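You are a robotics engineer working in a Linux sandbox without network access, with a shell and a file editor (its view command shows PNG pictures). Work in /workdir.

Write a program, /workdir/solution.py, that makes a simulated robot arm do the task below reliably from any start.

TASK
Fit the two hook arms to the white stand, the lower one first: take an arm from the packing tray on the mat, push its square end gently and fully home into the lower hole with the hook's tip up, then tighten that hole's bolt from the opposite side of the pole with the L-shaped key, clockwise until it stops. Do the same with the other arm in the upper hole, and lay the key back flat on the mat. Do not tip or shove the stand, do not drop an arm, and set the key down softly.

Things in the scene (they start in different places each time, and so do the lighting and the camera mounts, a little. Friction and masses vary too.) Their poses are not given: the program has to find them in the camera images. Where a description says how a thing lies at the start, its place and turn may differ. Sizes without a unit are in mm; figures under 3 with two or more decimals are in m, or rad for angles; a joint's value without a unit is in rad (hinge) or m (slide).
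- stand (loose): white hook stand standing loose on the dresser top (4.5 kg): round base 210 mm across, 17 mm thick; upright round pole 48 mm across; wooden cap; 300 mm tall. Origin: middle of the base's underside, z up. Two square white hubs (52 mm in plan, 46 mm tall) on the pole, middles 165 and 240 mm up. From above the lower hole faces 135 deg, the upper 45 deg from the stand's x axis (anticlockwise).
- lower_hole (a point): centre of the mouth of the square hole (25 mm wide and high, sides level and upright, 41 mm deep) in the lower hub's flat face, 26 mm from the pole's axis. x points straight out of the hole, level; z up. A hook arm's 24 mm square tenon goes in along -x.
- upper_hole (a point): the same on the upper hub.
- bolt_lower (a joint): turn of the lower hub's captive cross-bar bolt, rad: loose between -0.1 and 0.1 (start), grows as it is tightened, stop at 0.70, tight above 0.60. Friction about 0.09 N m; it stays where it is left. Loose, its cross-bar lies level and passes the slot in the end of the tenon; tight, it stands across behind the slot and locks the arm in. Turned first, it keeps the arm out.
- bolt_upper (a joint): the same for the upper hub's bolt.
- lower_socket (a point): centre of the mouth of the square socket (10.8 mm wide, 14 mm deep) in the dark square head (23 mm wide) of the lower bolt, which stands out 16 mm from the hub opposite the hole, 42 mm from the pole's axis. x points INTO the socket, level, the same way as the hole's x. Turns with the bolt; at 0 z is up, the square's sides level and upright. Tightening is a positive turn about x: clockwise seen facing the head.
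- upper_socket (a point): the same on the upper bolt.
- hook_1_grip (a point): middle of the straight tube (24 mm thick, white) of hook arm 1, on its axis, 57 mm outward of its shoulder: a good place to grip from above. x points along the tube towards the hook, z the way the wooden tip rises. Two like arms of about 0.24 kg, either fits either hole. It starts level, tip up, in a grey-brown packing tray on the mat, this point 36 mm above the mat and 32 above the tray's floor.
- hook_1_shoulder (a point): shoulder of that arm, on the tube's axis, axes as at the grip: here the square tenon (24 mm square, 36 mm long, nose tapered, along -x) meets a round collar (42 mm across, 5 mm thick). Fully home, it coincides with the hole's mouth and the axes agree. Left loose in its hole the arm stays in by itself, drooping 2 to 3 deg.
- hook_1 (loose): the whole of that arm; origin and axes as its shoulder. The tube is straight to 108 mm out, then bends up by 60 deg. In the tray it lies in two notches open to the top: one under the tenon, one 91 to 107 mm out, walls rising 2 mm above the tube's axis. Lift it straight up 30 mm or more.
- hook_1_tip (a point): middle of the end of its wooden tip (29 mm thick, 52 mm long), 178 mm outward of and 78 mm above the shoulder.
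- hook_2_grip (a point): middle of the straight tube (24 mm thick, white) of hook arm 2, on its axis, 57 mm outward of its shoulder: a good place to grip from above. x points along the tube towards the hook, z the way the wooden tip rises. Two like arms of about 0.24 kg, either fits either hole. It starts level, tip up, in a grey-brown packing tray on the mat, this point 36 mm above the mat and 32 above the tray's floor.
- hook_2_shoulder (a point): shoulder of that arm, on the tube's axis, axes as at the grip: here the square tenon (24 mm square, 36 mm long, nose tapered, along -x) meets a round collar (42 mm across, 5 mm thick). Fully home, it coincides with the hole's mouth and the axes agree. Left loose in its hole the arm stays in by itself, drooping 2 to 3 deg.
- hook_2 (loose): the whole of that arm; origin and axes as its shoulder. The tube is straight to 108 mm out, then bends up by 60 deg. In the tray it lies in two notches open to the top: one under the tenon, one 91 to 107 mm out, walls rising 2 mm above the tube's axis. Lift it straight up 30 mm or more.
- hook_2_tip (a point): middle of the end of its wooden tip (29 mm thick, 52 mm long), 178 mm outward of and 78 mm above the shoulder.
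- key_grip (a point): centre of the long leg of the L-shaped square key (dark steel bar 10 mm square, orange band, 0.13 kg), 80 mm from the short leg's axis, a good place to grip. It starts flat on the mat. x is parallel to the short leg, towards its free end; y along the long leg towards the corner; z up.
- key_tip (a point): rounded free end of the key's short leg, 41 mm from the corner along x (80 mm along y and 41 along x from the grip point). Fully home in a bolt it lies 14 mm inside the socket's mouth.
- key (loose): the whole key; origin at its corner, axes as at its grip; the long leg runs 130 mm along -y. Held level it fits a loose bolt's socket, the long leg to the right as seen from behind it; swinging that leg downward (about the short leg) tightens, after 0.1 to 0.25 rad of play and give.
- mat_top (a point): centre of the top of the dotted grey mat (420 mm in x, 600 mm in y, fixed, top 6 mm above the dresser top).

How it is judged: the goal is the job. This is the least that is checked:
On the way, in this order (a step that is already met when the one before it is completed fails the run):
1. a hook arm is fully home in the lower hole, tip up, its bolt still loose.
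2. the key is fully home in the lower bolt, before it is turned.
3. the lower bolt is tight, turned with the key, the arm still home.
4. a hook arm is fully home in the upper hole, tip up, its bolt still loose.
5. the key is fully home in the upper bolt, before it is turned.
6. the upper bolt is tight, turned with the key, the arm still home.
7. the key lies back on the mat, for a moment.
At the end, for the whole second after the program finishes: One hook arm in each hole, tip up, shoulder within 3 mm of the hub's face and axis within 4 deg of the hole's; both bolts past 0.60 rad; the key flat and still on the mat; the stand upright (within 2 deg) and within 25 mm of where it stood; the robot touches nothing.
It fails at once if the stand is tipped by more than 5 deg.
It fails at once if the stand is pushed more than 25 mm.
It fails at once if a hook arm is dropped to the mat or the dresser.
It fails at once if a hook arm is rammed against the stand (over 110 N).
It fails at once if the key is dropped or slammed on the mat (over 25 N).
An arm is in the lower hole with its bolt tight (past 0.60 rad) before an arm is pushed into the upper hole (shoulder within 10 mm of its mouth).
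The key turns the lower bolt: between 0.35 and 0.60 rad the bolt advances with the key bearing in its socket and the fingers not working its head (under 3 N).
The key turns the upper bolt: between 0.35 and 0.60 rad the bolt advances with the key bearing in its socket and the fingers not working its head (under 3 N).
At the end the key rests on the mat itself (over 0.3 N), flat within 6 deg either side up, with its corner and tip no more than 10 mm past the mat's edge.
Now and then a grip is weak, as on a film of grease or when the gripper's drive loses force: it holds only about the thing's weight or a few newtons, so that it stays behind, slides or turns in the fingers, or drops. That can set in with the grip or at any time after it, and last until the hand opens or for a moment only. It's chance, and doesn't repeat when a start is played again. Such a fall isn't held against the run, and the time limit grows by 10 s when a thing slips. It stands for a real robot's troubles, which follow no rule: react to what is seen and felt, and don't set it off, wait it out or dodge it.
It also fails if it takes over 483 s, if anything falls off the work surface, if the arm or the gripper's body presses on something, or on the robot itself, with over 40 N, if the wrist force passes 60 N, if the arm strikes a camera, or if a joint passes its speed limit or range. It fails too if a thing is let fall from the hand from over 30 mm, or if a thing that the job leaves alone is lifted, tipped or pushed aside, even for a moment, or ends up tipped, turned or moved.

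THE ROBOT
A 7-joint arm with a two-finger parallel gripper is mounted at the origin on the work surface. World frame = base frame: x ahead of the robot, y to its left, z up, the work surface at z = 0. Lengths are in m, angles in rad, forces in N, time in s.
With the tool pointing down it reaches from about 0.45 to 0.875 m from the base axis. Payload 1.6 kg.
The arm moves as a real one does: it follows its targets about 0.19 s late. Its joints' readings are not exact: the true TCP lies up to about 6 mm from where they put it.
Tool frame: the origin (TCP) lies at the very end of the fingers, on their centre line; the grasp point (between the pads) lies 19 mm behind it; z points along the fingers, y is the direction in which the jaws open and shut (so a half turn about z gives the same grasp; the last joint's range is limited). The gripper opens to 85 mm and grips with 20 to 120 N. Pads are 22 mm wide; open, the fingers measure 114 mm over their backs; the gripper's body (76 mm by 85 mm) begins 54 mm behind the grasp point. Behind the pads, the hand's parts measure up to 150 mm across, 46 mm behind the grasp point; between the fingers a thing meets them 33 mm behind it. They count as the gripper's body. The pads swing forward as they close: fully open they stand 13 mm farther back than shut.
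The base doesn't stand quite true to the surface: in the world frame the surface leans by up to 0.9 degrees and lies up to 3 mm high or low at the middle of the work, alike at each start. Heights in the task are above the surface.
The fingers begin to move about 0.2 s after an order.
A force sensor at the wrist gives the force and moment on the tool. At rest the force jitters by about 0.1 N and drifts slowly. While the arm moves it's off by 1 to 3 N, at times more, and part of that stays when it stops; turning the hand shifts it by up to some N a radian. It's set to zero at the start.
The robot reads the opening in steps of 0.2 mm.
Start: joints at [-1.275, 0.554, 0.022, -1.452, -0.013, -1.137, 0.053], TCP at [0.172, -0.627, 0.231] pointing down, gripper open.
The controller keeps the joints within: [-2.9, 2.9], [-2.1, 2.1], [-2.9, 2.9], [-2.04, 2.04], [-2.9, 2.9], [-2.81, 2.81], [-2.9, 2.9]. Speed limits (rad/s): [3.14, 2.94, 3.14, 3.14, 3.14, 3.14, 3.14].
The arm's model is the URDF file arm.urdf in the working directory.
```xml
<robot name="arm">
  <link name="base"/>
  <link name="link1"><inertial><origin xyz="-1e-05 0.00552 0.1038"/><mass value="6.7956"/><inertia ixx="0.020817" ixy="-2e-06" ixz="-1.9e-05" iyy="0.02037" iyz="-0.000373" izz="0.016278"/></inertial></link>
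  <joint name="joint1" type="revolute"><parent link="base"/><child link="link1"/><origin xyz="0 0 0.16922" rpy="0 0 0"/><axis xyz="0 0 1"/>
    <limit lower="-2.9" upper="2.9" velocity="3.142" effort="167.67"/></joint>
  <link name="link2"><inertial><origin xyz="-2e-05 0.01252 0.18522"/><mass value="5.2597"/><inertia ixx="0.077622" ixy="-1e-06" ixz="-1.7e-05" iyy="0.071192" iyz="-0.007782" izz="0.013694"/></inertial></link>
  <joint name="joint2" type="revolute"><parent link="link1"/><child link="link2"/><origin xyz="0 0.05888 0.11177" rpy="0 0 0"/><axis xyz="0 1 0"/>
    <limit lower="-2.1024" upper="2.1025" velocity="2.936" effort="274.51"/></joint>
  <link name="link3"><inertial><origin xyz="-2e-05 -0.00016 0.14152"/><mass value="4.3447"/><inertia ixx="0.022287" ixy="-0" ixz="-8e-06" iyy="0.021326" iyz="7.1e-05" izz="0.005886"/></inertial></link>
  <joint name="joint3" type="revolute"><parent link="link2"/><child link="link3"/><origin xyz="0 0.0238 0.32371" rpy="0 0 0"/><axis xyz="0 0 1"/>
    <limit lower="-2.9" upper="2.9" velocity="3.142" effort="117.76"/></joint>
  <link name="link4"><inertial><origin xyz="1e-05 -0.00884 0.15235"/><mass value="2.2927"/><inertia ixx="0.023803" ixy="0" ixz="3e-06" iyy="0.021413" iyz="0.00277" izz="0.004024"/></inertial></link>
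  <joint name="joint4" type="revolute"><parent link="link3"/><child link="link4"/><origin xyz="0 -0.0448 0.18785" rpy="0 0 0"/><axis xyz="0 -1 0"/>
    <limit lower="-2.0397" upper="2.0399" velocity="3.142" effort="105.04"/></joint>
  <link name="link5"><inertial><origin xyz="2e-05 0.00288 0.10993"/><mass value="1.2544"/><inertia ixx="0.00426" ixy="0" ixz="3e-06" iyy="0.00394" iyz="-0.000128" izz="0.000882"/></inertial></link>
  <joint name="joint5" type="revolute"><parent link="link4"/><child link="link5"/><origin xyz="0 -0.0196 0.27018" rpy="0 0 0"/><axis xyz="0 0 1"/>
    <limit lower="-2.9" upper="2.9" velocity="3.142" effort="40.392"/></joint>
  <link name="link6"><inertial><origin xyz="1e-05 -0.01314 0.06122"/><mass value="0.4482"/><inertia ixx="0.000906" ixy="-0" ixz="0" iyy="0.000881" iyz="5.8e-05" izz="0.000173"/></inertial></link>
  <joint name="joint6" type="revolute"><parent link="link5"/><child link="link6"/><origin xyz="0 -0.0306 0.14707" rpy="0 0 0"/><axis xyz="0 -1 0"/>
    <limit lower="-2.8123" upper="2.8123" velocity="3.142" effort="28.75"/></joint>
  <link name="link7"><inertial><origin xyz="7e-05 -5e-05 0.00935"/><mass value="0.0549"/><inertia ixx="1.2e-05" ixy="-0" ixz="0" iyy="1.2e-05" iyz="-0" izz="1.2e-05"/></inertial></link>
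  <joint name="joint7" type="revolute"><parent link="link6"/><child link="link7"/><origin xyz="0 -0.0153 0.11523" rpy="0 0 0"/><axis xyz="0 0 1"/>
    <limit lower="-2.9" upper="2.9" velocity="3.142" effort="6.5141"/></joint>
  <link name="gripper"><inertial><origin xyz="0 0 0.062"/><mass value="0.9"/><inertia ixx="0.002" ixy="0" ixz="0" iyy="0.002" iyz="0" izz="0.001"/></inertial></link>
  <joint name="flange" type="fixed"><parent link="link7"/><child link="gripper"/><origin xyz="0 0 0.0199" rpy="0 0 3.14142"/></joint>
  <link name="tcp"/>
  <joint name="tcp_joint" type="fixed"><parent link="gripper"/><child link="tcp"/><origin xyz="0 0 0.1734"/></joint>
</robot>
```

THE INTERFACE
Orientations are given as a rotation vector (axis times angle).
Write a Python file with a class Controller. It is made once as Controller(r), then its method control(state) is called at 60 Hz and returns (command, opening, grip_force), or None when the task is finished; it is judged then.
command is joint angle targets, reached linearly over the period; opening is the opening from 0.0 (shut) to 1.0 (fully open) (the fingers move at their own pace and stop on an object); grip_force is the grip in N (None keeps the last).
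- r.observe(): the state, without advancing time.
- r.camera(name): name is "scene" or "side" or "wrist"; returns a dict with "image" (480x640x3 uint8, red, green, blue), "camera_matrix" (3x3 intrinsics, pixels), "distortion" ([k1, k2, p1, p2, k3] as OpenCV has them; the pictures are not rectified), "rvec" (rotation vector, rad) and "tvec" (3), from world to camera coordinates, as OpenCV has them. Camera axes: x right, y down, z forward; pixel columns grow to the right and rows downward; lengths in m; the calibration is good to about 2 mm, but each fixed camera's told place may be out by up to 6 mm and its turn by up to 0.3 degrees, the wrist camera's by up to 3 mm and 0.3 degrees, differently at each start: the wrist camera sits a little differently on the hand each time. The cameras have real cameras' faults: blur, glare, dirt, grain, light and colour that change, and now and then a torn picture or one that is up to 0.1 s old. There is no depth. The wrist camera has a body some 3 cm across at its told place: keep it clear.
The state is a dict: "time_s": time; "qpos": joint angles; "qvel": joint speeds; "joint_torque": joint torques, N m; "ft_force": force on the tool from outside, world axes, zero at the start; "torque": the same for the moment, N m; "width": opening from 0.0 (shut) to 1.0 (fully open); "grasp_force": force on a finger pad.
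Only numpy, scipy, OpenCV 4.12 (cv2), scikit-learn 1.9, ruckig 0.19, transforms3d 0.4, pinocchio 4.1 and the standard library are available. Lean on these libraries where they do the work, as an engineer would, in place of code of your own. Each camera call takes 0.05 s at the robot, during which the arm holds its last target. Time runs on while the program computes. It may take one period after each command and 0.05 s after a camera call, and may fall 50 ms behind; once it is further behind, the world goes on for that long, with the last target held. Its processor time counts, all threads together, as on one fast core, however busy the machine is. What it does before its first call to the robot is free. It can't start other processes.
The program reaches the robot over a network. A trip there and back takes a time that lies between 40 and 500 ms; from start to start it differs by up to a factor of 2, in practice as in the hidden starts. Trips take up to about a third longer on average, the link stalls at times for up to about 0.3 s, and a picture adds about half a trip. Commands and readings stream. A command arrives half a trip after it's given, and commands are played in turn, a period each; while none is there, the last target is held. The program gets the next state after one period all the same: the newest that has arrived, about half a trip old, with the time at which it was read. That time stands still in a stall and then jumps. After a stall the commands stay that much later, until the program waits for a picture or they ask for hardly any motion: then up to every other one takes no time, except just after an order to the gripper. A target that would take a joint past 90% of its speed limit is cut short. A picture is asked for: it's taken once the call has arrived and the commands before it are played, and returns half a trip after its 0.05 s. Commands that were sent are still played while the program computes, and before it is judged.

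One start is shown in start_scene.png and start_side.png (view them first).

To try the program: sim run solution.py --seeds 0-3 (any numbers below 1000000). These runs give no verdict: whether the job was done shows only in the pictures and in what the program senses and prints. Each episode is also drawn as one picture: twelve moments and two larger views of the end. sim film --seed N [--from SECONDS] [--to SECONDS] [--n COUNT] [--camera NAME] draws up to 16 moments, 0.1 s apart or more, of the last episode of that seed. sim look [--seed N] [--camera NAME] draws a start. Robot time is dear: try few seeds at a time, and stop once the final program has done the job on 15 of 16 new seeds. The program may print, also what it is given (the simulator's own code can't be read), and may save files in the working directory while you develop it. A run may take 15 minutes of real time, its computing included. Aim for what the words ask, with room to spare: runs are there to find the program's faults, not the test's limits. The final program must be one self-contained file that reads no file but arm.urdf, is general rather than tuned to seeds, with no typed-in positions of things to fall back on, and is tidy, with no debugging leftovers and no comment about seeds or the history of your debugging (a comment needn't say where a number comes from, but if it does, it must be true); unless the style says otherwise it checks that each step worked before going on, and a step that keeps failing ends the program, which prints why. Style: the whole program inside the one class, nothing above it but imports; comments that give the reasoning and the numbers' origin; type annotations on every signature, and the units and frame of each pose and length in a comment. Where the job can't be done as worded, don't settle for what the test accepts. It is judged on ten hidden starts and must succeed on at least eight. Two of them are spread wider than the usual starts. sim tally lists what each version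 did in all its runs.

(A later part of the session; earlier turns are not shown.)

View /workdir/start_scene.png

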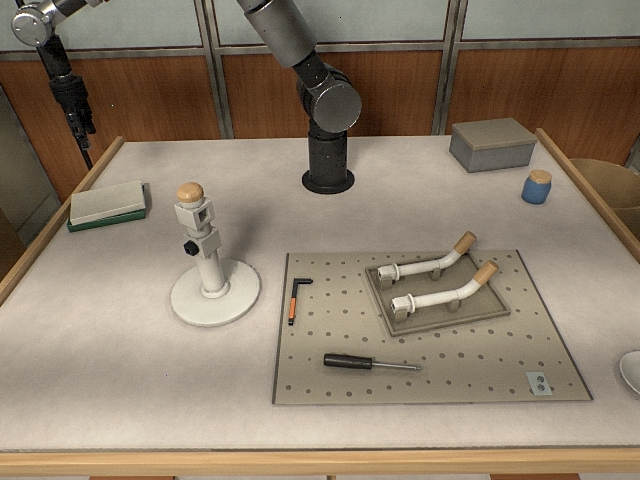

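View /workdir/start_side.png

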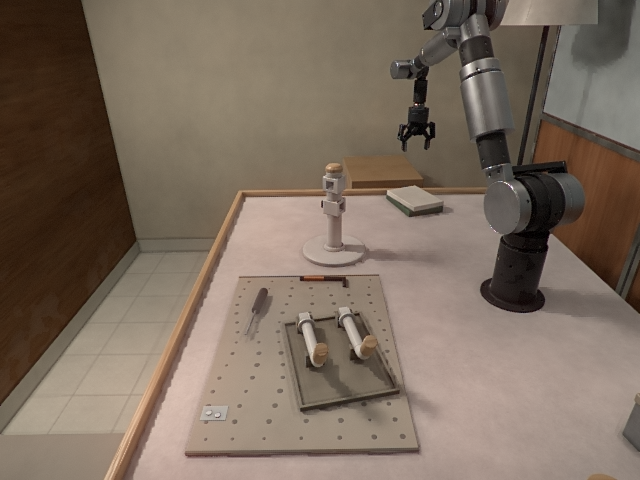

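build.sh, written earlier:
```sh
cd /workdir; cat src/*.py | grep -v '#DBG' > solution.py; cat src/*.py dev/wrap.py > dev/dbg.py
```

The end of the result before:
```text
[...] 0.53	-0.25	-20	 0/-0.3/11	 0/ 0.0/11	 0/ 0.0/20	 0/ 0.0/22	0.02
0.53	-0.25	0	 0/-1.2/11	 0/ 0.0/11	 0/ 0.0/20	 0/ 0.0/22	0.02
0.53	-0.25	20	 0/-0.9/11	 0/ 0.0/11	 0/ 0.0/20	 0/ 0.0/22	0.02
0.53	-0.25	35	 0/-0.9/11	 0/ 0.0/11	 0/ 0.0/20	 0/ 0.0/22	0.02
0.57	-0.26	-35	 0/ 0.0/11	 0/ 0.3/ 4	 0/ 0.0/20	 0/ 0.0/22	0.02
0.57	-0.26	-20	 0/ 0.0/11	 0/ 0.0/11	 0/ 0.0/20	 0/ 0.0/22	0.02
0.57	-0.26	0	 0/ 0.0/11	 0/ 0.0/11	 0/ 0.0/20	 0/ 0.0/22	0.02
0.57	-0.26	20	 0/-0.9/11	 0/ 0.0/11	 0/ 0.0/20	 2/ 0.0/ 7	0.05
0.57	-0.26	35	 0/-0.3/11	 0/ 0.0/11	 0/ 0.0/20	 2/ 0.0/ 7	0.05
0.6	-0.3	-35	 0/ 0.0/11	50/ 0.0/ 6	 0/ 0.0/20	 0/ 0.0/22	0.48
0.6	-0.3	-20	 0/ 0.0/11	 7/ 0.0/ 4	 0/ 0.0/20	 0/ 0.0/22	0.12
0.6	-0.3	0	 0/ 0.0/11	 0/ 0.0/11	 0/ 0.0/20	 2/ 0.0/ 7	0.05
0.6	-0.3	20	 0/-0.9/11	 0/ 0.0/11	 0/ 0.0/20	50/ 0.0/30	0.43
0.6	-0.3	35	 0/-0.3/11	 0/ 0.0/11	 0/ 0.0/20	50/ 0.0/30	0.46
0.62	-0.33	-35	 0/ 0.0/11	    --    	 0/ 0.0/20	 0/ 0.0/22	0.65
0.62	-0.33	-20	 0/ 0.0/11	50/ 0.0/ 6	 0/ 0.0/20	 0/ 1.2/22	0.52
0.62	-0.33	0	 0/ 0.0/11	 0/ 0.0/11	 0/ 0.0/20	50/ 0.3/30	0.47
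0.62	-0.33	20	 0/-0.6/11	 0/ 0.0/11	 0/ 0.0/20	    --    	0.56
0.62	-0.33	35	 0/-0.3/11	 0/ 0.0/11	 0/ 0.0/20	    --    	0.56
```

```bash
cd /workdir; python3 - <<'E'
s=open('src/05_job.py').read()
s=s.replace('''        for level in (0, 1):
            self.read_bolt(self.stand.views''','''        # From afar a quarter turn of the stand looks much the same; the close views decide.
        quarters = [self.stand.pose @ self.pose(rz=count * np.pi / 2) for count in range(4)]
        _, self.stand.pose = self.search(self.stand.views, self.stand, quarters, np.zeros((1, 3)))
        for level in (0, 1):
            self.read_bolt(self.stand.views''')
open('src/05_job.py','w').write(s)
E
sh build.sh; time sim run dev/dbg.py --seeds 1
```

```text
seed 1: ran (47.7 s, 6.51 s of it while the program computed)
  peaks (forces smoothed over 0.04 s; joint_speed as a share of its limit): {'wrist_N': 5.95, 'joint_speed': 0.45}
  printed:
       0.0 == survey
       1.0 the stand 0.2 [0.145] 12
       1.0 hook arm 1 0.149 [0.138] 9
       1.0 hook arm 2 0.138 [0.068] 10
       1.0 the key 0.184 [0.132] 11
      30.8 cal 0.069 [41 16 34 19  0 30 23 17 28] [-1.89  5.69  1.93 -2.82 -4.39 -1.42 -0.98  0.2  -1.36 -2.37  2.21 -1.24  2.59  2.54 -0.71 -0.5   0.76 -2.79  2.57  2.21 -0.7   0.37  1.18  2.24 -3.41  3.3   5.03 10.32]
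      30.8 the stand [ 533.94 -258.44    0.21   -0.     -0.01   -0.35] [ -6.81  -4.59 -40.98] [0.81 0.76 0.68 0.73 0.78]
      30.8 hook arm 1 [470.82 239.48  42.01   0.1    0.    80.35] [ -1.98   1.96 -11.34] [0.74 0.77 0.73 0.86]
      30.8 hook arm 2 [569.34 222.55  42.01   0.01   0.01  80.38] [ -2.31   2.69 -10.83] [0.76 0.71 0.8  0.76]
      30.8 the key [467.91  18.94  11.     0.02  -0.01  88.18] [ -2.74   3.83 -31.68] [0.86 0.66 0.79 0.66]
      30.8 bolt 0 0.08 [  0.08  -0.21   0.4  106.68] 0.539
      30.8 bolt 1 0.02 [-0.24 -0.4   0.28 44.26] 0.725
      30.8 == fit_arm 0
      40.1 shut [ 57.    -0.19 -17.   179.36  -0.     0.  ] [ 0.51 -0.06 -5.97  0.04 -0.02  0.03] 22.789 35.899
    42 s, fit_arm: there is no clear way for the arm; trying again.
      43.3 == fit_arm 0
    43 s, fit_arm: there is no clear way for the arm; trying again.
      44.2 == fit_arm 0
    44 s, fit_arm: there is no clear way for the arm; trying again.
      45.1 == fit_arm 0
    45 s, fit_arm: there is no clear way for the arm; trying again.
      46.0 == fit_arm 0
    Giving up: fit_arm keeps failing: there is no clear way for the arm.
    saved data/run_2187555.pkl deque([38, 39, 37, 39, 37], maxlen=5)
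seed 1 drawn, picture: /workdir/pics/film_7_1.png
1 run

real	0m58.254s
user	0m0.033s
sys	0m0.004s
```

```bash
cd /workdir; cat > dev/r.py <<'E'
from util import *
d,s,V=load(); at(d,s,99); s.states.append(d['log'][-1][0]); s.joints=d['log'][-1][1]; s.opening=0
s.held=s.hooks[1]; s.grip=np.linalg.inv(s.grasps(s.held)[0]); p=s.reach(s.grip,s.entry(0)); print(s.joints,p)
for q in (s.joints,p[0]):
  for h in (0,.2,.27,.34,.41,.48):
    T=s.tool_pose(q); T[2,3]=max(h,T[2,3]); v=s.joints_for(T,q); print(h,v,np.array([s.clearance([x],.022) for x in np.linspace(q,v,12)])*1e3)
E
python3 dev/r.py
```

```text
[ 0.49  0.7   0.   -1.6   0.01 -0.84 -0.91] [array([ 0.4 ,  0.93, -1.2 , -1.8 ,  0.99, -1.14,  2.78]), array([ 0.29,  1.  , -1.2 , -1.67,  1.01, -1.21,  2.77])]
0 [ 0.49  0.7   0.   -1.6   0.01 -0.84 -0.91] [75.01 75.01 75.01 75.01 75.01 75.01 75.01 75.01 75.01 75.01 75.01 75.01]
0.2 [ 0.49  0.57  0.   -1.5   0.01 -1.06 -0.91] [ 75.01  79.14  81.28  83.99  87.46  91.07  95.5  100.68 106.5  112.4  118.85 125.77]
0.27 [ 0.49  0.51  0.   -1.42  0.01 -1.21 -0.91] [ 75.01  80.94  85.55  91.43  98.83 107.79 117.53 128.52 140.53 153.36 166.85 180.87]
0.34 [ 0.49  0.47  0.   -1.31  0.01 -1.36 -0.91] [ 75.01  83.12  91.03 101.32 113.86 128.46 144.97 162.9  181.83 201.39 221.68 242.55]
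0.41 [ 0.49  0.45  0.   -1.17  0.01 -1.52 -0.91] [ 75.01  85.99  97.73 113.11 131.62 153.01 176.1  200.54 226.15 252.64 279.78 307.43]
0.48 [ 0.49  0.45  0.   -0.99  0.01 -1.69 -0.91] [ 75.01  89.7  106.23 127.04 152.39 180.   209.81 241.12 273.46 306.54 340.13 374.07]
0 [ 0.4   0.93 -1.2  -1.8   0.99 -1.14  2.78] [15. 15. 15. 15. 15. 15. 15. 15. 15. 15. 15. 15.]
0.2 [ 0.42  0.82 -1.2  -1.76  0.85 -1.18  2.9 ] [15.   15.06 15.13 15.19 15.25 15.33 16.07 17.42 17.46 16.77 15.74 15.58]
0.27 [ 0.45  0.69 -1.2  -1.68  0.69 -1.26  3.03] [15.   15.05 15.13 16.88 16.78 15.46 15.59 15.73 15.88 16.13 15.69 15.33]
0.34 [ 0.47  0.59 -1.2  -1.58  0.58 -1.36  3.14] [15.   14.64 16.1  14.53 14.37 14.5  14.93 15.88 15.87 23.21 37.41 54.31]
0.41 [ 0.47  0.52 -1.2  -1.46  0.5  -1.5   3.22] [ 15.    13.48  14.51  11.68  11.32  15.05  17.55  27.22  47.25  70.7   95.67 121.55]
0.48 [ 0.45  0.48 -1.2  -1.31  0.46 -1.64  3.26] [ 15.    11.3    8.39   7.35  11.17  20.06  35.35  61.95  92.1  123.97 155.35 188.04]
```

```bash
cd /workdir; python3 - <<'E'
s=open('src/30_motion.py').read()
a=s.index('    def route('); b=s.index('    # -------------------------------------------------------------------- motion')
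s=s[:a]+'''    def raised(self, joints: Array, height: float) -> Array:
        """Joints with the tool lifted to this height (world frame, m), or as near as they allow."""
        tool = self.tool_pose(joints)
        for rise, swing in product(np.arange(height - tool[2, 3], 0, -0.05), (0, 0.3, -0.3, 0.6, -0.6)):
            lifted = self.joints_for(self.pose(z=rise) @ tool, joints + swing * np.eye(7)[2])
            if self.margin(lifted) > 0:
                return lifted
        return joints

    def route(self, goal: Array) -> list[Array]:
        """Joint waypoints up, across and down to the goal, as low as is clear."""
        gap, ends = max(self.opening * self.STROKE, self.gap()), (self.joints, goal)
        # 15 mm clear all the way, or near an end almost as clear as that end is.
        first, last = [min(0.015, self.clearance([end], gap) - 0.004) for end in ends]
        for height in (0.12, 0.2, 0.27, 0.34, 0.41, 0.48):  # m, of the tool, above any clutter
            up, down = [self.raised(end, height) for end in ends]
            # The hand may turn on the way, or else before or after it crosses.
            for middle in ([], [np.r_[up[:6], down[6]]], [np.r_[down[:6], up[6]]]):
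                stops = [self.joints, up, *middle, down, goal]
                path = np.vstack([np.linspace(a, b, 2 + int(abs(b - a).max() / 0.025))
                                  for a, b in zip(stops, stops[1:])])
                early, late = [abs(path - end).max(1) < 0.15 for end in ends]
                if all(self.clearance(path[part], gap) >= least for part, least in
                       ((~early & ~late, 0.015), (early | late, min(first, last))) if part.any()):
                    return [b for a, b in zip(stops, stops[1:]) if abs(b - a).max() > 0]
        raise self.Setback("there is no clear way for the arm")

'''+s[b:]
open('src/30_motion.py','w').write(s)
E
sh build.sh; cat > dev/mock.py <<'E'
from util import *
class M(Controller):
    drop=None
    def say(s,*a): pass
    def look(s,*n):
        s.t+=.6*len(n); return [Record(joints=s.joints,name='wrist',told=s.tool_pose(s.joints)@MOUNT) for _ in n]
    def find(s,v,t): return t.true
    def calibrate(s,v): pass
    def locate(s,v,t,g): return g
    def fit(s,v,t,g,*a): return g
    def support(s,*a): return 1
    def search(s,v,t,p,sh): return 1,list(p)[0]
    def check_grip(s): return False
    def weak(s): return False
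    def read_bolt(s,v,l,lo,hi): s.bolts[l]=.7 if hi>.5 else -.1; s.stand.shape=s.stand_shape(s.bolts)
    def felt(s,z,f): return np.zeros(6)
    def pressed(s,t,z):
        yield from s.glide(t); return 3
    def push(s,home,stops,l,z): return (yield from super().push(home,[x for x in stops if x>=0],l,z))
    def gap(s): return max(s.opening*.085,(s.held or s.want).thickness if s.opening==0 else 0)
    def take(s,t,*a,**k): s.want=t; return super().take(t,*a,**k)
    def go(s):
        q=np.array([-1.275,.554,.022,-1.452,-.013,-1.137,.053]); s.t=0; vm=0
        while 1:
            s.t+=1/60; o=Base.control(s,dict(time_s=s.t,qpos=q,width=s.opening,grasp_force=0,ft_force=np.zeros(3),torque=np.zeros(3)))
            if o is None: return s.t,vm
            vm=max(vm,abs(o[0]-q).max()*60); q=o[0]
MOUNT=np.array([[0,-.9483,-.3175,.082],[1,0,0,.005],[0,-.3175,.9483,-.143],[0,0,0,1]])
def make(i,C=M):
    g=np.random.default_rng(i); s=C(None); u=g.uniform; s.g=g
    s.stand.true=s.pose(u(.51,.6),u(-.3,-.22),rz=np.radians(u(-30,20)))
    T=s.pose(u(.49,.57),u(.15,.24),.042,rz=np.radians(u(55,125)))
    for h,y in zip(s.hooks,g.permutation([-.05,.05])): h.true=T@s.pose(y=y)
    s.key.true=s.pose(u(.51,.62),u(-.08,.05),.011,rz=np.radians(u(60,120)))@s.pose(y=.08)
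    return s
if __name__=='__main__':
  for i in range(*map(int,sys.argv[1:])):
    s=make(i); print(i,show(s.stand.true)[[0,1,5]],show(s.hooks[0].true)[[0,1,5]],end=' '); print('   ',np.array(s.go()),flush=True)
E
export OMP_NUM_THREADS=1; for k in 0 1 2 3; do python3 dev/mock.py $((k*12)) $((k*12+12)) > /tmp/m$k 2>&1 & done; wait; cat /tmp/m? | sed 's/Both arms.*//' | paste - - | cut -c1-220
```

```text
0 [ 567.33 -278.42  -27.95] [535.1  247.35 118.89] 	    [139.92   1.5 ]
1 [ 556.06 -223.96  -22.79] [516.11 182.74  84.63] 	    [146.37   1.5 ]
2 [ 533.55 -276.12   10.71] [545.42 217.79 106.  ] 	    [142.77   1.5 ]
3 [ 517.71 -281.06   10.06] [486.74 162.55  85.32] 	    [144.08   1.5 ]
4 [ 594.88 -259.09   18.81] [545.9  197.15  81.35] 	    [143.02   1.5 ]
5 [ 582.45 -235.36   -4.23] [463.37 161.95  81.84] 46 s, tighten: there is no clear way for the arm; trying again.	47 s, tighten: there is no clear way for the arm; trying again.
47 s, tighten: there is no clear way for the arm; trying again.	47 s, tighten: there is no clear way for the arm; trying again.
Giving up: tighten keeps failing: there is no clear way for the arm.	    [47.17  1.5 ]
6 [ 558.43 -272.54  -11.55] [470.62 230.8   99.29] 	    [141.13   1.5 ]
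7 [ 566.26 -228.22    8.78] [463.13 154.98 116.15] 	    [145.63   1.5 ]
8 [ 539.43 -221.02  -14.06] [503.53 234.92  82.38] 	    [141.12   1.5 ]
9 [ 588.32 -277.05    0.16] [508.5  190.15 119.08] 	    [141.62   1.5 ]
10 [ 596.04 -283.39   11.42] [456.81 217.67  64.51] 	    [143.63   1.5 ]
11 [ 521.57 -260.06    0.07] [535.61 188.29 119.97] 	    [143.98   1.5 ]
12 [ 532.57 -224.26  -20.53] [551.66 165.33  71.14] 	    [140.72   1.5 ]
13 [ 587.83 -231.58   10.55] [468.17 131.01 121.25] 	    [143.28   1.5 ]
14 [ 584.79 -271.12    5.14] [608.72 210.67  93.39] 	    [139.3   1.5]
15 [ 572.35 -234.73  -12.78] [538.99 180.5   65.24] 	    [141.77   1.5 ]
16 [ 561.02 -265.54  -25.3 ] [476.14 233.52  56.52] 	    [139.93   1.5 ]
17 [ 586.06 -287.12   -2.11] [568.96 162.39  82.01] 	    [140.63   1.5 ]
18 [ 545.94 -242.61  -15.96] [546.47 241.18  94.47] 	    [140.67   1.5 ]
19 [ 547.83 -225.93  -16.31] [446.57 164.78 105.27] 	    [139.35   1.5 ]
20 [ 535.21 -263.11  -23.91] [488.5  211.81  60.01] 	    [139.85   1.5 ]
21 [ 580.3  -251.53    5.49] [538.75 234.48 123.66] 	    [144.25   1.5 ]
22 [ 542.97 -284.06  -25.57] [583.64 219.4  124.14] 	    [140.6   1.5]
23 [ 572.45 -248.68  -23.57] [453.69 187.87 114.74] 	    [146.65   1.5 ]
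24 [ 539.72 -267.59   -1.26] [480.69 196.53  94.88] 	    [142.78   1.5 ]
25 [ 524.46 -299.98  -19.17] [472.92 168.49  68.52] 	    [140.98   1.5 ]
26 [ 554.24 -281.25  -26.62] [596.94 226.13  93.38] 	    [145.63   1.5 ]
27 [ 572.8  -274.89  -23.94] [468.99 216.48 110.28] 47 s, tighten: there is no clear way for the arm; trying again.	47 s, tighten: there is no clear way for the arm; trying again.
48 s, tighten: there is no clear way for the arm; trying again.	48 s, tighten: there is no clear way for the arm; trying again.
Giving up: tighten keeps failing: there is no clear way for the arm.	    [47.9  1.5]
28 [ 586.67 -229.21    8.29] [541.49 144.17  78.06] 	    [143.87   1.5 ]
29 [ 514.5  -259.49   -4.04] [469.55 189.26  56.45] 40 s, fit_arm: there is no clear way for the arm; trying again.	41 s, fit_arm: there is no clear way for the arm; trying again.
41 s, fit_arm: there is no clear way for the arm; trying again.	41 s, fit_arm: there is no clear way for the arm; trying again.
Giving up: fit_arm keeps failing: there is no clear way for the arm.	    [41.15  1.5 ]
30 [ 531.22 -265.67  -25.39] [582.45 242.15 115.73] 	    [141.48   1.5 ]
31 [ 591.29 -294.59    3.64] [570.1  184.31  57.78] 	    [140.32   1.5 ]
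32 [ 524.42 -254.22  -11.14] [473.93 184.52 123.06] 	    [139.05   1.5 ]
33 [ 549.93 -254.52   15.41] [461.08 211.55  80.14] 106 s, tighten: there is no clear way for the arm; trying again.	107 s, tighten: there is no clear way for the arm; trying again.
107 s, tighten: there is no clear way for the arm; trying again.	107 s, tighten: there is no clear way for the arm; trying again.
Giving up: tighten keeps failing: there is no clear way for the arm.	    [107.25   1.5 ]
34 [ 510.36 -230.23  -17.86] [589.01 210.83 110.2 ] 	    [139.08   1.5 ]
35 [ 540.42 -263.32   16.75] [606.73 130.08  55.06] 	    [142.63   1.5 ]
36 [ 526.26 -268.14   14.69] [472.28 210.79  90.78] 103 s, tighten: there is no clear way for the arm; trying again.	104 s, tighten: there is no clear way for the arm; trying again.
104 s, tighten: there is no clear way for the arm; trying again.	104 s, tighten: there is no clear way for the arm; trying again.
Giving up: tighten keeps failing: there is no clear way for the arm.	    [104.67   1.5 ]
37 [ 573.37 -247.07  -26.55] [596.13 175.66  86.51] 41 s, tighten: the key lies where no useful grip can reach it; trying again.	Traceback (most recent call last):
  File "/workdir/dev/mock.py", line 38, in <module>	    s=make(i); print(i,show(s.stand.true)[[0,1,5]],show(s.hooks[0].true)[[0,1,5]],end=' '); print('   ',np.array(s.go()),flush=True)
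                                                                                                                 ~~~~^^	  File "/workdir/dev/mock.py", line 25, in go
    s.t+=1/60; o=Base.control(s,dict(time_s=s.t,qpos=q,width=s.opening,grasp_force=0,ft_force=np.zeros(3),torque=np.zeros(3)))	                 ~~~~~~~~~~~~^^^^^^^^^^^^^^^^^^^^^^^^^^^^^^^^^^^^^^^^^^^^^^^^^^^^^^^^^^^^^^^^
  File "/workdir/dev/dbg.py", line 99, in control	    next(self.job)
    ~~~~^^^^^^^^^^	  File "/workdir/dev/dbg.py", line 115, in run
    yield from self.insist(self.tighten, level)	  File "/workdir/dev/dbg.py", line 123, in insist
    return (yield from step(*arguments))	            ^^^^^^^^^^^^^^^^^^^^^^^^^^^
  File "/workdir/dev/dbg.py", line 236, in tighten	    yield from self.find_again(self.key)
  File "/workdir/dev/dbg.py", line 596, in find_again	    for spot in self.marks(views, thing):
                ~~~~~~~~~~^^^^^^^^^^^^^^	  File "/workdir/dev/dbg.py", line 1062, in marks
    for (eye, rays), (other_eye, other_rays) in combinations(map(self.warm_rays, views), 2):	                                                ~~~~~~~~~~~~^^^^^^^^^^^^^^^^^^^^^^^^^^^^^^^
  File "/workdir/dev/dbg.py", line 1030, in warm_rays	    warm = np.uint8(np.clip(cv2.GaussianBlur(view.warm, (0, 0), 2) * 200 + 60, 0, 255))
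                                             ^^^^^^^^^	AttributeError: 'types.SimpleNamespace' object has no attribute 'warm'
```

```bash
cd /workdir; python3 - <<'E'
s=open('src/30_motion.py').read()
a=s.index('    def route('); b=s.index('    # -------------------------------------------------------------------- motion')
s=s[:a]+'''    def route(self, goal: Array) -> list[Array]:
        """Joint waypoints up, across and down to the goal, as low as keeps 15 mm clear."""
        gap = max(self.opening * self.STROKE, self.gap())

        def clear(stops: list[Array], least: float) -> bool:
            return all(self.clearance(np.linspace(a, b, 2 + int(abs(b - a).max() / 0.025)), gap)
                       >= least for a, b in zip(stops, stops[1:]))

        def way_up(end: Array, height: float) -> list[Array]:
            """Straight up, or first a step (m) aside; about as clear as the end itself is."""
            least = min(0.015, self.clearance([end], gap) - 0.003)
            for step in sorted(self.grid(0.05, 0.1, 0.1), key=np.linalg.norm):
                aside = self.joints_for(self.pose(*step) @ self.tool_pose(end), end)
                if self.margin(aside) >= 0:
                    stops = [end, aside, self.raised(aside, height)]
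                    if clear(stops, least) and self.clearance(stops[2:], gap) >= 0.015:
                        return stops
            return []

        for height in (0.12, 0.2, 0.27, 0.34, 0.41, 0.48):  # m, of the tool, above any clutter
            up, down = way_up(self.joints, height), way_up(goal, height)[::-1]
            if not (up and down):
                continue
            # The hand may turn on the way, or else before or after it crosses.
            for middle in ([], [np.r_[up[-1][:6], down[0][6]]], [np.r_[down[0][:6], up[-1][6]]]):
                if clear([up[-1], *middle, down[0]], 0.015):
                    stops = up + middle + down
                    return [b for a, b in zip(stops, stops[1:]) if abs(b - a).max() > 0]
        raise self.Setback("there is no clear way for the arm")

'''+s[b:]
open('src/30_motion.py','w').write(s)
s=open('src/05_job.py').read()
s=s.replace("for x in (0.058, 0)","for x in (0.06, 0)").replace("from 22 mm clear of the hole","from 24 mm clear of the hole")
open('src/05_job.py','w').write(s)
s=open('dev/mock.py').read()
s=s.replace("    def weak","    def find_again(s,t): raise s.Setback('again')\n    def weak").replace("show(s.hooks[0].true)[[0,1,5]]","show(s.key.true@s.pose(y=-.08))[[0,1,5]]")
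open('dev/mock.py','w').write(s)
E
sh build.sh; export OMP_NUM_THREADS=1; for k in 0 1 2 3; do python3 dev/mock.py $((k*30)) $((k*30+30)) > /tmp/m$k 2>&1 & done; wait; cat /tmp/m? | grep -c Both; grep -h "^[0-9]* \[.*again" /tmp/m?; time sim run dev/dbg.py --seeds 1
```

```text
114
29 [ 514.5  -259.49   -4.04] [551.83 -76.95  74.29] 41 s, fit_arm: there is no clear way for the arm; trying again.
37 [ 573.37 -247.07  -26.55] [517.09 -56.12  66.5 ] 41 s, tighten: the key lies where no useful grip can reach it; trying again.
41 [ 595.87 -238.57  -23.7 ] [576.27 -35.95  97.31] 41 s, tighten: the key lies where no useful grip can reach it; trying again.
64 [ 594.91 -258.13  -26.71] [578.79 -60.43  62.03] 41 s, tighten: the key lies where no useful grip can reach it; trying again.
66 [ 593.14 -244.57  -26.35] [558.13 -20.19 114.53] 40 s, tighten: the key lies where no useful grip can reach it; trying again.
98 [ 594.93 -231.89  -26.39] [515.04 -42.24  83.65] 41 s, tighten: the key lies where no useful grip can reach it; trying again.
seed 1: ran (286.1 s, 16.16 s of it while the program computed)
  peaks (forces smoothed over 0.04 s; joint_speed as a share of its limit): {'wrist_N': 10.74, 'joint_speed': 0.46}
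  printed:
       0.0 == survey
       1.0 the stand 0.2 [0.145] 12
       1.0 hook arm 1 0.149 [0.138] 9
       1.0 hook arm 2 0.138 [0.068] 10
       1.0 the key 0.184 [0.132] 11
      29.1 cal 0.07 [41 16 33 19  0 29 23 16 27] [-1.91  5.53  1.95 -2.82 -4.4  -1.38 -0.97  0.22 -1.48 -2.56  2.1  -1.28  2.65  2.56 -0.83 -0.67  0.71 -2.82  2.73  2.23 -0.74  0.38  1.06  2.24 -3.41  3.27  5.02 10.18]
      29.1 the stand [ 533.98 -258.47    0.22   -0.     -0.01   -0.34] [ -6.76  -4.62 -40.76] [0.81 0.76 0.68 0.73 0.78]
      29.1 hook arm 1 [470.88 239.49  42.01   0.1    0.    80.35] [ -1.96   1.91 -11.26] [0.75 0.77 0.73 0.85]
      29.1 hook arm 2 [569.39 222.57  42.01   0.     0.01  80.38] [ -2.28   2.64 -10.85] [0.76 0.71 0.8  0.76]
      29.1 the key [467.96  18.94  11.     0.02  -0.01  88.23] [ -2.74   3.78 -30.89] [0.85 0.66 0.76 0.7 ]
      29.1 bolt 0 0.08 [  0.09  -0.21   0.41 107.58] 0.531
      29.1 bolt 1 0.04 [-0.23 -0.38  0.3  43.46] 0.732
      29.1 == fit_arm 0
      38.3 shut [ 57.    -0.19 -17.   179.37  -0.     0.  ] [ 0.49  0.22 -5.94  0.09 -0.03  0.03] 22.789 35.896
      45.1 grip 0.2 0.198 [  0.73  -0.08   0.43 -10.56  -7.62  -2.12] 98
      56.5 push [-16.    -0.03   0.     0.     0.     0.  ] 16.037 [-0.6  -1.72  0.23 -0.02 -0.05 -0.01] 98
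      58.1 push [-9.   -0.08  0.    0.    0.    0.  ] 9.068 [-0.62 -1.88  0.15 -0.05 -0.02 -0.  ] 98
      59.5 push [-4.   -0.14  0.    0.    0.    0.  ] 4.061 [-0.57 -2.14  0.03 -0.01 -0.02  0.03] 98
      60.9 push [-1.5  -0.21  0.    0.    0.    0.  ] 1.515 [-0.44 -1.64 -0.08  0.02 -0.03  0.04] 98
      63.4 push [ 0.9  -0.26  0.    0.    0.    0.  ] -0.135 [-4.68 -0.5   0.75  0.01  0.04  0.09] 98
      64.6 push [ 2.   -0.26  0.    0.    0.    0.51] -0.186 [-8.6  -0.79  1.77  0.04  0.11  0.15] 98
      65.9 push [ 3.5  -0.27  0.06  0.    0.92  2.34] -1.711 [-8.73 -0.04  0.44  0.   -0.06 -0.02] 98
      67.1 push [ 5.   -0.27  0.06  0.    0.91  2.34] -3.221 [-8.65 -0.14  0.22  0.03 -0.07  0.02] 98
      68.4 push [ 7.   -0.27  0.06  0.    0.68  2.34] -5.204 [-8.67  0.22  0.53 -0.03 -0.04 -0.01] 98
      68.4 grip 0.223 0.221 [ 1.57 -0.29  0.96  1.4  -8.34  0.95] 98
      80.2 stand [ 3.74 -3.18  0.06 -0.14 -0.03 -0.44] 0.734
      84.3 stand [ 3.53 -3.38  0.14 -0.33 -0.04 -1.52] 0.713
      84.3 seated [  0.18  -0.38  -0.24 -10.29  38.69   3.23] 0.823
      84.3 == tighten 0
      92.7 shut [  0.  -66.   -3.7 180.    0.  -90. ] [ -0.05  -0.   -10.48   0.01  -0.06   0.01] 8.6 39.221
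     100.3 grip 0.212 0.219 [ -1.66  -0.15  -3.72 -26.64 -29.46  15.24] 102
     113.3 push [1.2 0.  0.  0.  0.  0. ] -0.814 [-2.35 -0.08 -0.45  0.02  0.01  0.  ] 102
     114.5 push [2.4 0.  0.  0.  0.  0. ] -1.68 [-6.12 -1.17 -0.43 -0.02 -0.01 -0.01] 102
     116.3 turn 0.3 [-6.   -2.3  -0.24 -0.1   0.04  0.01] 103
     118.1 turn 0.5 [-6.   -2.78 -0.18 -0.03  0.01  0.01] 103
     119.9 turn 0.7 [-5.79 -2.88 -0.11 -0.04  0.01  0.  ] 103
     121.5 turn 0.8 [-5.5  -3.01  0.43 -0.04  0.01  0.  ] 103
     122.9 turn 0.85 [-5.27 -2.57  0.51 -0.04  0.01  0.01] 103
     124.3 turn 0.9 [-4.88 -2.62  0.84 -0.04  0.01  0.01] 103
     125.7 turn 0.95 [-4.63 -2.17  0.99 -0.12 -0.   -0.  ] 103
     127.4 turn 1.0 [-4.28 -1.93  1.77 -0.18  0.01 -0.01] 103
     128.8 turn 1.05 [-3.4  -2.44  3.02 -0.16  0.02  0.  ] 103
     131.0 back [-3.26  0.3  -0.01  0.1   0.    0.02]
     132.5 out [ 0.34  1.19 -0.34  0.06  0.03  0.02]
     134.3 out [-0.02 -0.23 -0.37  0.08  0.03  0.02]
     136.2 grip 0.24 0.248 [  0.34  -0.9   -5.72 -66.39 -10.99  -0.72] 103
     142.8 stand [-0.17  0.    0.01 -0.16 -0.04 -2.89] 0.746
     142.8 bolt 0 0.66 [ -0.71  -0.09   0.47 697.01] 0.657
     142.8 == return_key
     146.5 grip 0.202 0.198 [-0.22 -0.22 -1.34 -9.71 -6.28  4.96] 102
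     155.3 down -0.0 [-0.92  0.33  6.6 ] 0.0
     158.0 relocate [-0.14 -0.06 -0.    0.11 -0.2  -1.43] 0.78
     158.0 == fit_arm 1
     166.8 shut [ 57.    -0.21 -17.   179.28  -0.     0.  ] [-0.19  0.09 -6.97  0.01  0.03  0.03] 22.789 35.447
     172.1 grip 0.185 0.187 [ 1.58 -0.2   2.52 -8.96 -7.32  0.25] 98
     190.3 push [0.9 0.  0.  0.  0.  0. ] -0.283 [-3.33 -0.07 -0.24 -0.03 -0.03  0.05] 98
     191.5 push [2. 0. 0. 0. 0. 0.] -0.353 [-8.1  -0.21 -0.64 -0.01 -0.1   0.11] 98
     192.7 push [ 3.5   0.    0.    0.   -0.87  0.97] -1.124 [-8.74  0.13 -0.72  0.02 -0.07  0.01] 98
     194.0 push [ 5.    0.   -0.    0.   -0.98  0.97] -2.588 [-8.71 -0.   -0.67  0.04 -0.05  0.02] 98
     195.3 push [ 7.    0.   -0.    0.   -0.98  0.97] -4.6 [-8.74  0.16 -0.52  0.01 -0.04 -0.01] 98
     195.3 grip 0.163 0.17 [  1.94  -0.39   1.66  -3.88 -15.15   2.85] 98
     203.7 stand [-3.32 -2.91  0.06 -0.16 -0.04 -2.19] 0.727
     206.8 stand [-3.11 -3.05  0.15 -0.11 -0.09 -0.25] 0.751
     206.8 seated [ 0.98 -0.19 -0.27 -1.05 52.12  8.23] 0.582
     206.8 == tighten 1
     218.6 shut [  0.  -66.   -3.7 180.    0.  -90. ] [ -0.33   0.34 -10.7    0.06  -0.01  -0.  ] 8.6 39.273
     225.3 grip 0.198 0.194 [ -1.11  -0.5   -0.5   -4.38 -16.35   7.05] 102
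     238.0 push [ 1.2   0.    0.    0.   -1.65  0.  ] -0.928 [-3.02 -0.74 -0.29  0.02 -0.08 -0.03] 102
     239.2 push [ 2.4  -0.    0.    0.   -1.98  0.  ] -1.704 [-6.51 -2.69 -0.41  0.03 -0.07 -0.03] 102
     241.1 turn 0.243 [-8.09 -3.8   0.43 -0.05 -0.05 -0.02] 102
     242.9 turn 0.443 [-7.77 -3.45  0.92 -0.02 -0.03 -0.01] 103
     244.7 turn 0.643 [-7.59 -3.52  0.91  0.08 -0.03  0.01] 103
     246.4 turn 0.8 [-7.61 -3.03  1.1   0.06 -0.05 -0.  ] 103
     247.8 turn 0.85 [-6.8  -2.62  1.2   0.08  0.01  0.03] 103
     249.2 turn 0.9 [-6.64 -2.45  1.46  0.05 -0.02  0.02] 103
     250.6 turn 0.95 [-6.34 -1.83  1.82 -0.05 -0.03  0.  ] 103
     252.0 turn 1.0 [-6.06 -2.    2.09 -0.05 -0.02  0.01] 103
     253.4 turn 1.05 [-5.73 -1.63  2.38 -0.08 -0.01  0.02] 103
     255.8 back [-0.88  0.75 -0.64  0.11 -0.04  0.01]
     257.2 out [ 0.09  0.02 -0.56  0.12 -0.01  0.02]
     258.8 out [-0.17 -0.43 -0.62  0.14 -0.06  0.01]
     260.6 grip 0.195 0.192 [ 0.61 -0.38  0.13  1.47  5.46 -5.1 ] 102
     267.3 stand [-0.06 -0.51 -0.01  0.11  0.01 -6.01] 0.698
     267.3 bolt 1 0.66 [ -0.34  -0.31  -0.52 704.12] 0.647
     267.3 == return_key
     271.8 grip 0.213 0.214 [ -0.71  -0.4   -0.23 -12.28 -11.43   7.89] 102
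     280.6 down -0.0 [-1.25  0.07  6.8 ] 0.0
     283.2 relocate [ 0.03 -0.3  -0.01  0.02 -0.03  5.21] 0.742
    Both arms are fitted and bolted, and the key is back on the mat.
    saved data/run_2192683.pkl deque([37, 36, 37, 38, 37], maxlen=5)
seed 1 drawn, picture: /workdir/pics/film_8_1.png
1 run

real	5m52.406s
user	0m0.035s
sys	0m0.008s
```

View /workdir/pics/film_8_1.png

```bash
cd /workdir; python3 dev/show.py - ; cat > dev/g.py <<'E'
from util import *
for f in ['2178792','2192683']:
  d,s,V=load(f); last=0
  for i,l in enumerate(d['log'][10:],10):
    st=l[0]
    if st['time_s']-d['log'][i-1][0]['time_s']>.3:
        S=[x[0] for x in d['log'][i-8:i]]; T=s.tool_pose(S[-1]['qpos']); a=np.cross(T[:3,2],[0,0,-1]); M=np.mean([x['torque'] for x in S],0); F=np.mean([x['ft_force'] for x in S],0)
        if np.linalg.norm(a)>.2: print(round(st['time_s']),round(st['width'],2),np.linalg.norm(a).round(2),(M@a/(a@a)).round(3),M,F)
E
python3 dev/g.py
```

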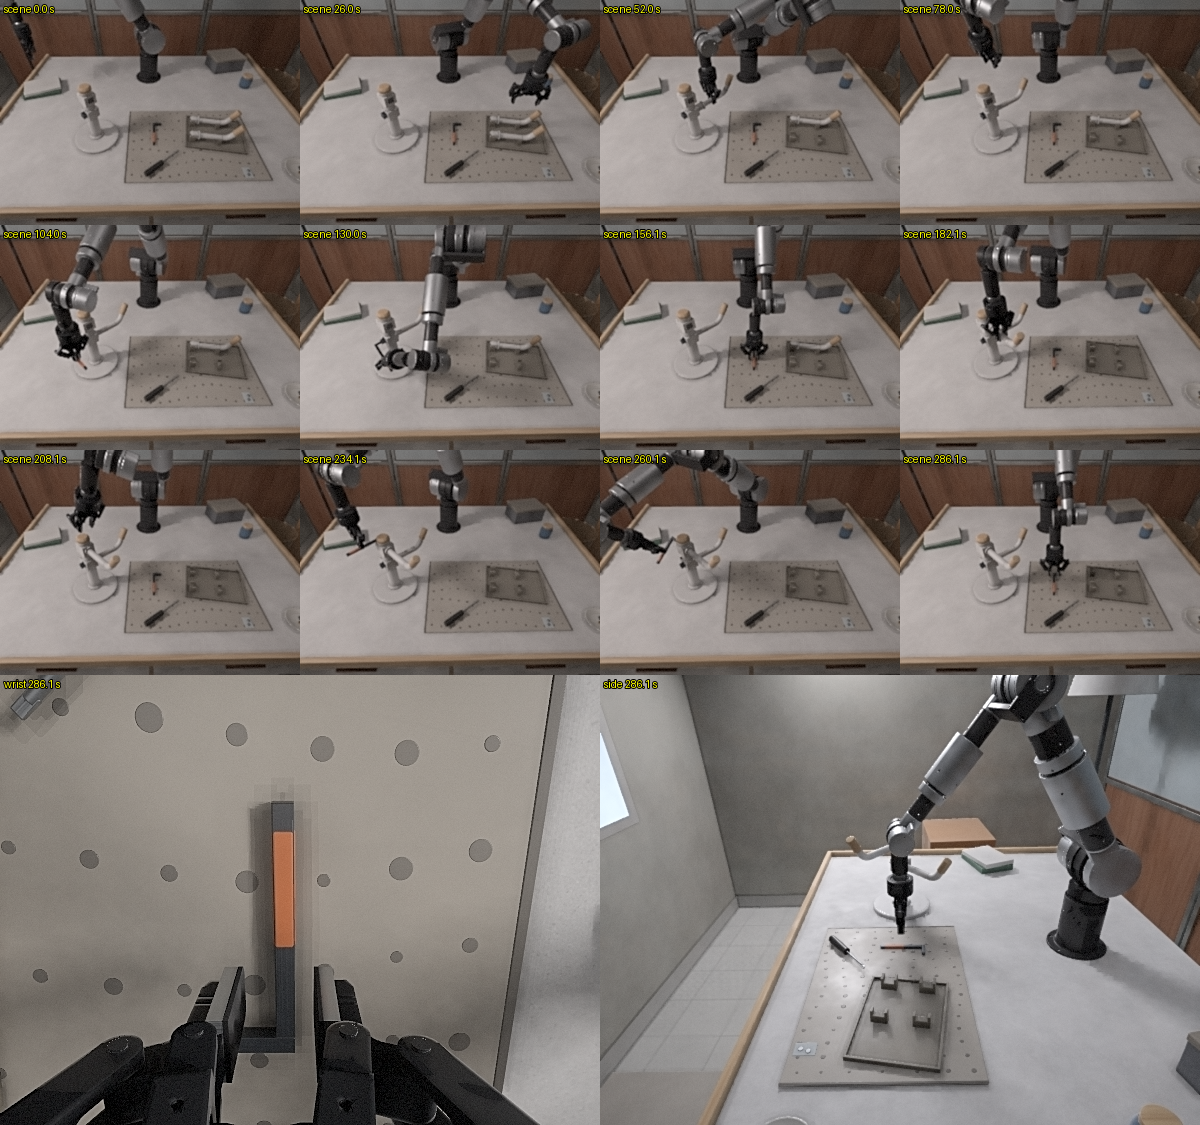

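```text
[(0, 'sc', 1), (1, 'si', 1), (2, 'wr', 1), (3, 'wr', 9), (4, 'wr', 12), (5, 'wr', 16), (6, 'wr', 20), (7, 'wr', 23), (8, 'wr', 26), (9, 'wr', 29), (10, 'wr', 34), (11, 'wr', 45), (12, 'sc', 45), (13, 'si', 45), (14, 'wr', 68), (15, 'sc', 68), (16, 'si', 68), (17, 'wr', 80), (18, 'wr', 84), (19, 'wr', 88), (20, 'wr', 100), (21, 'sc', 100), (22, 'si', 100), (23, 'wr', 136), (24, 'sc', 136), (25, 'si', 136), (26, 'wr', 143), (27, 'wr', 147), (28, 'sc', 147), (29, 'si', 147), (30, 'wr', 158), (31, 'wr', 162), (32, 'wr', 172), (33, 'sc', 172), (34, 'si', 172), (35, 'wr', 195), (36, 'sc', 195), (37, 'si', 195), (38, 'wr', 204), (39, 'wr', 207), (40, 'wr', 211), (41, 'wr', 225), (42, 'sc', 225), (43, 'si', 225), (44, 'wr', 261), (45, 'sc', 261), (46, 'si', 261), (47, 'wr', 267), (48, 'wr', 272), (49, 'sc', 272), (50, 'si', 272), (51, 'wr', 283)]
22 1.0 0.43 0.642 [-0.23  0.16  0.  ] [-0.23 -0.07 -0.04]
25 1.0 0.44 0.641 [-0.16 -0.23  0.  ] [-0.01 -0.17  0.25]
29 1.0 0.44 0.654 [ 0.07 -0.28 -0.  ] [-0.05  0.14  0.14]
32 1.0 0.44 0.665 [ 0.29  0.04 -0.  ] [-0.23 -0.    0.04]
39 0.45 0.39 0.684 [ 0.26 -0.05 -0.  ] [-0.24 -0.01  0.05]
42 0.45 0.3 0.658 [-0.07 -0.18 -0.01] [-0.23 -0.09 -0.2 ]
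103 0.53 0.39 0.674 [ 0.25 -0.06 -0.  ] [-0.27  0.22 -0.05]
10 1.0 0.43 0.64 [-0.26  0.11  0.  ] [-0.1  -0.11 -0.13]
13 1.0 0.44 0.637 [-0.1  -0.26  0.  ] [ 0.35  0.38 -0.11]
16 1.0 0.44 0.669 [0.29 0.01 0.  ] [-0.28  0.7  -0.34]
20 1.0 0.39 0.634 [-0.25 -0.01  0.01] [ 0.18 -0.32 -0.16]
23 1.0 0.44 0.655 [ 0.02 -0.29  0.01] [0.27 0.65 0.16]
27 1.0 0.21 0.64 [-0.01 -0.13  0.01] [ 0.51  0.52 -0.06]
31 1.0 0.3 0.688 [0.2  0.04 0.  ] [-0.14  0.83 -0.2 ]
81 0.47 0.43 0.704 [ 0.28 -0.12  0.01] [-0.19  0.85  0.46]
85 0.47 0.43 0.668 [-0.02 -0.29  0.01] [0.3  0.56 0.34]
139 0.07 0.66 0.942 [ 0.44 -0.44  0.  ] [-0.02  0.9  -1.4 ]
144 0.07 0.43 0.954 [-0.21 -0.36  0.01] [ 0.39  0.17 -0.87]
205 0.47 0.43 0.648 [-0.11 -0.26  0.01] [ 0.59  0.86 -0.23]
208 0.47 0.44 0.688 [ 0.22 -0.21  0.01] [ 0.5   0.76 -0.04]
263 0.07 0.67 0.911 [-0.42 -0.44  0.01] [ 0.55  0.82 -1.44]
268 0.07 0.44 0.935 [-0.34  0.22  0.  ] [-0.22  0.17 -1.48]
```

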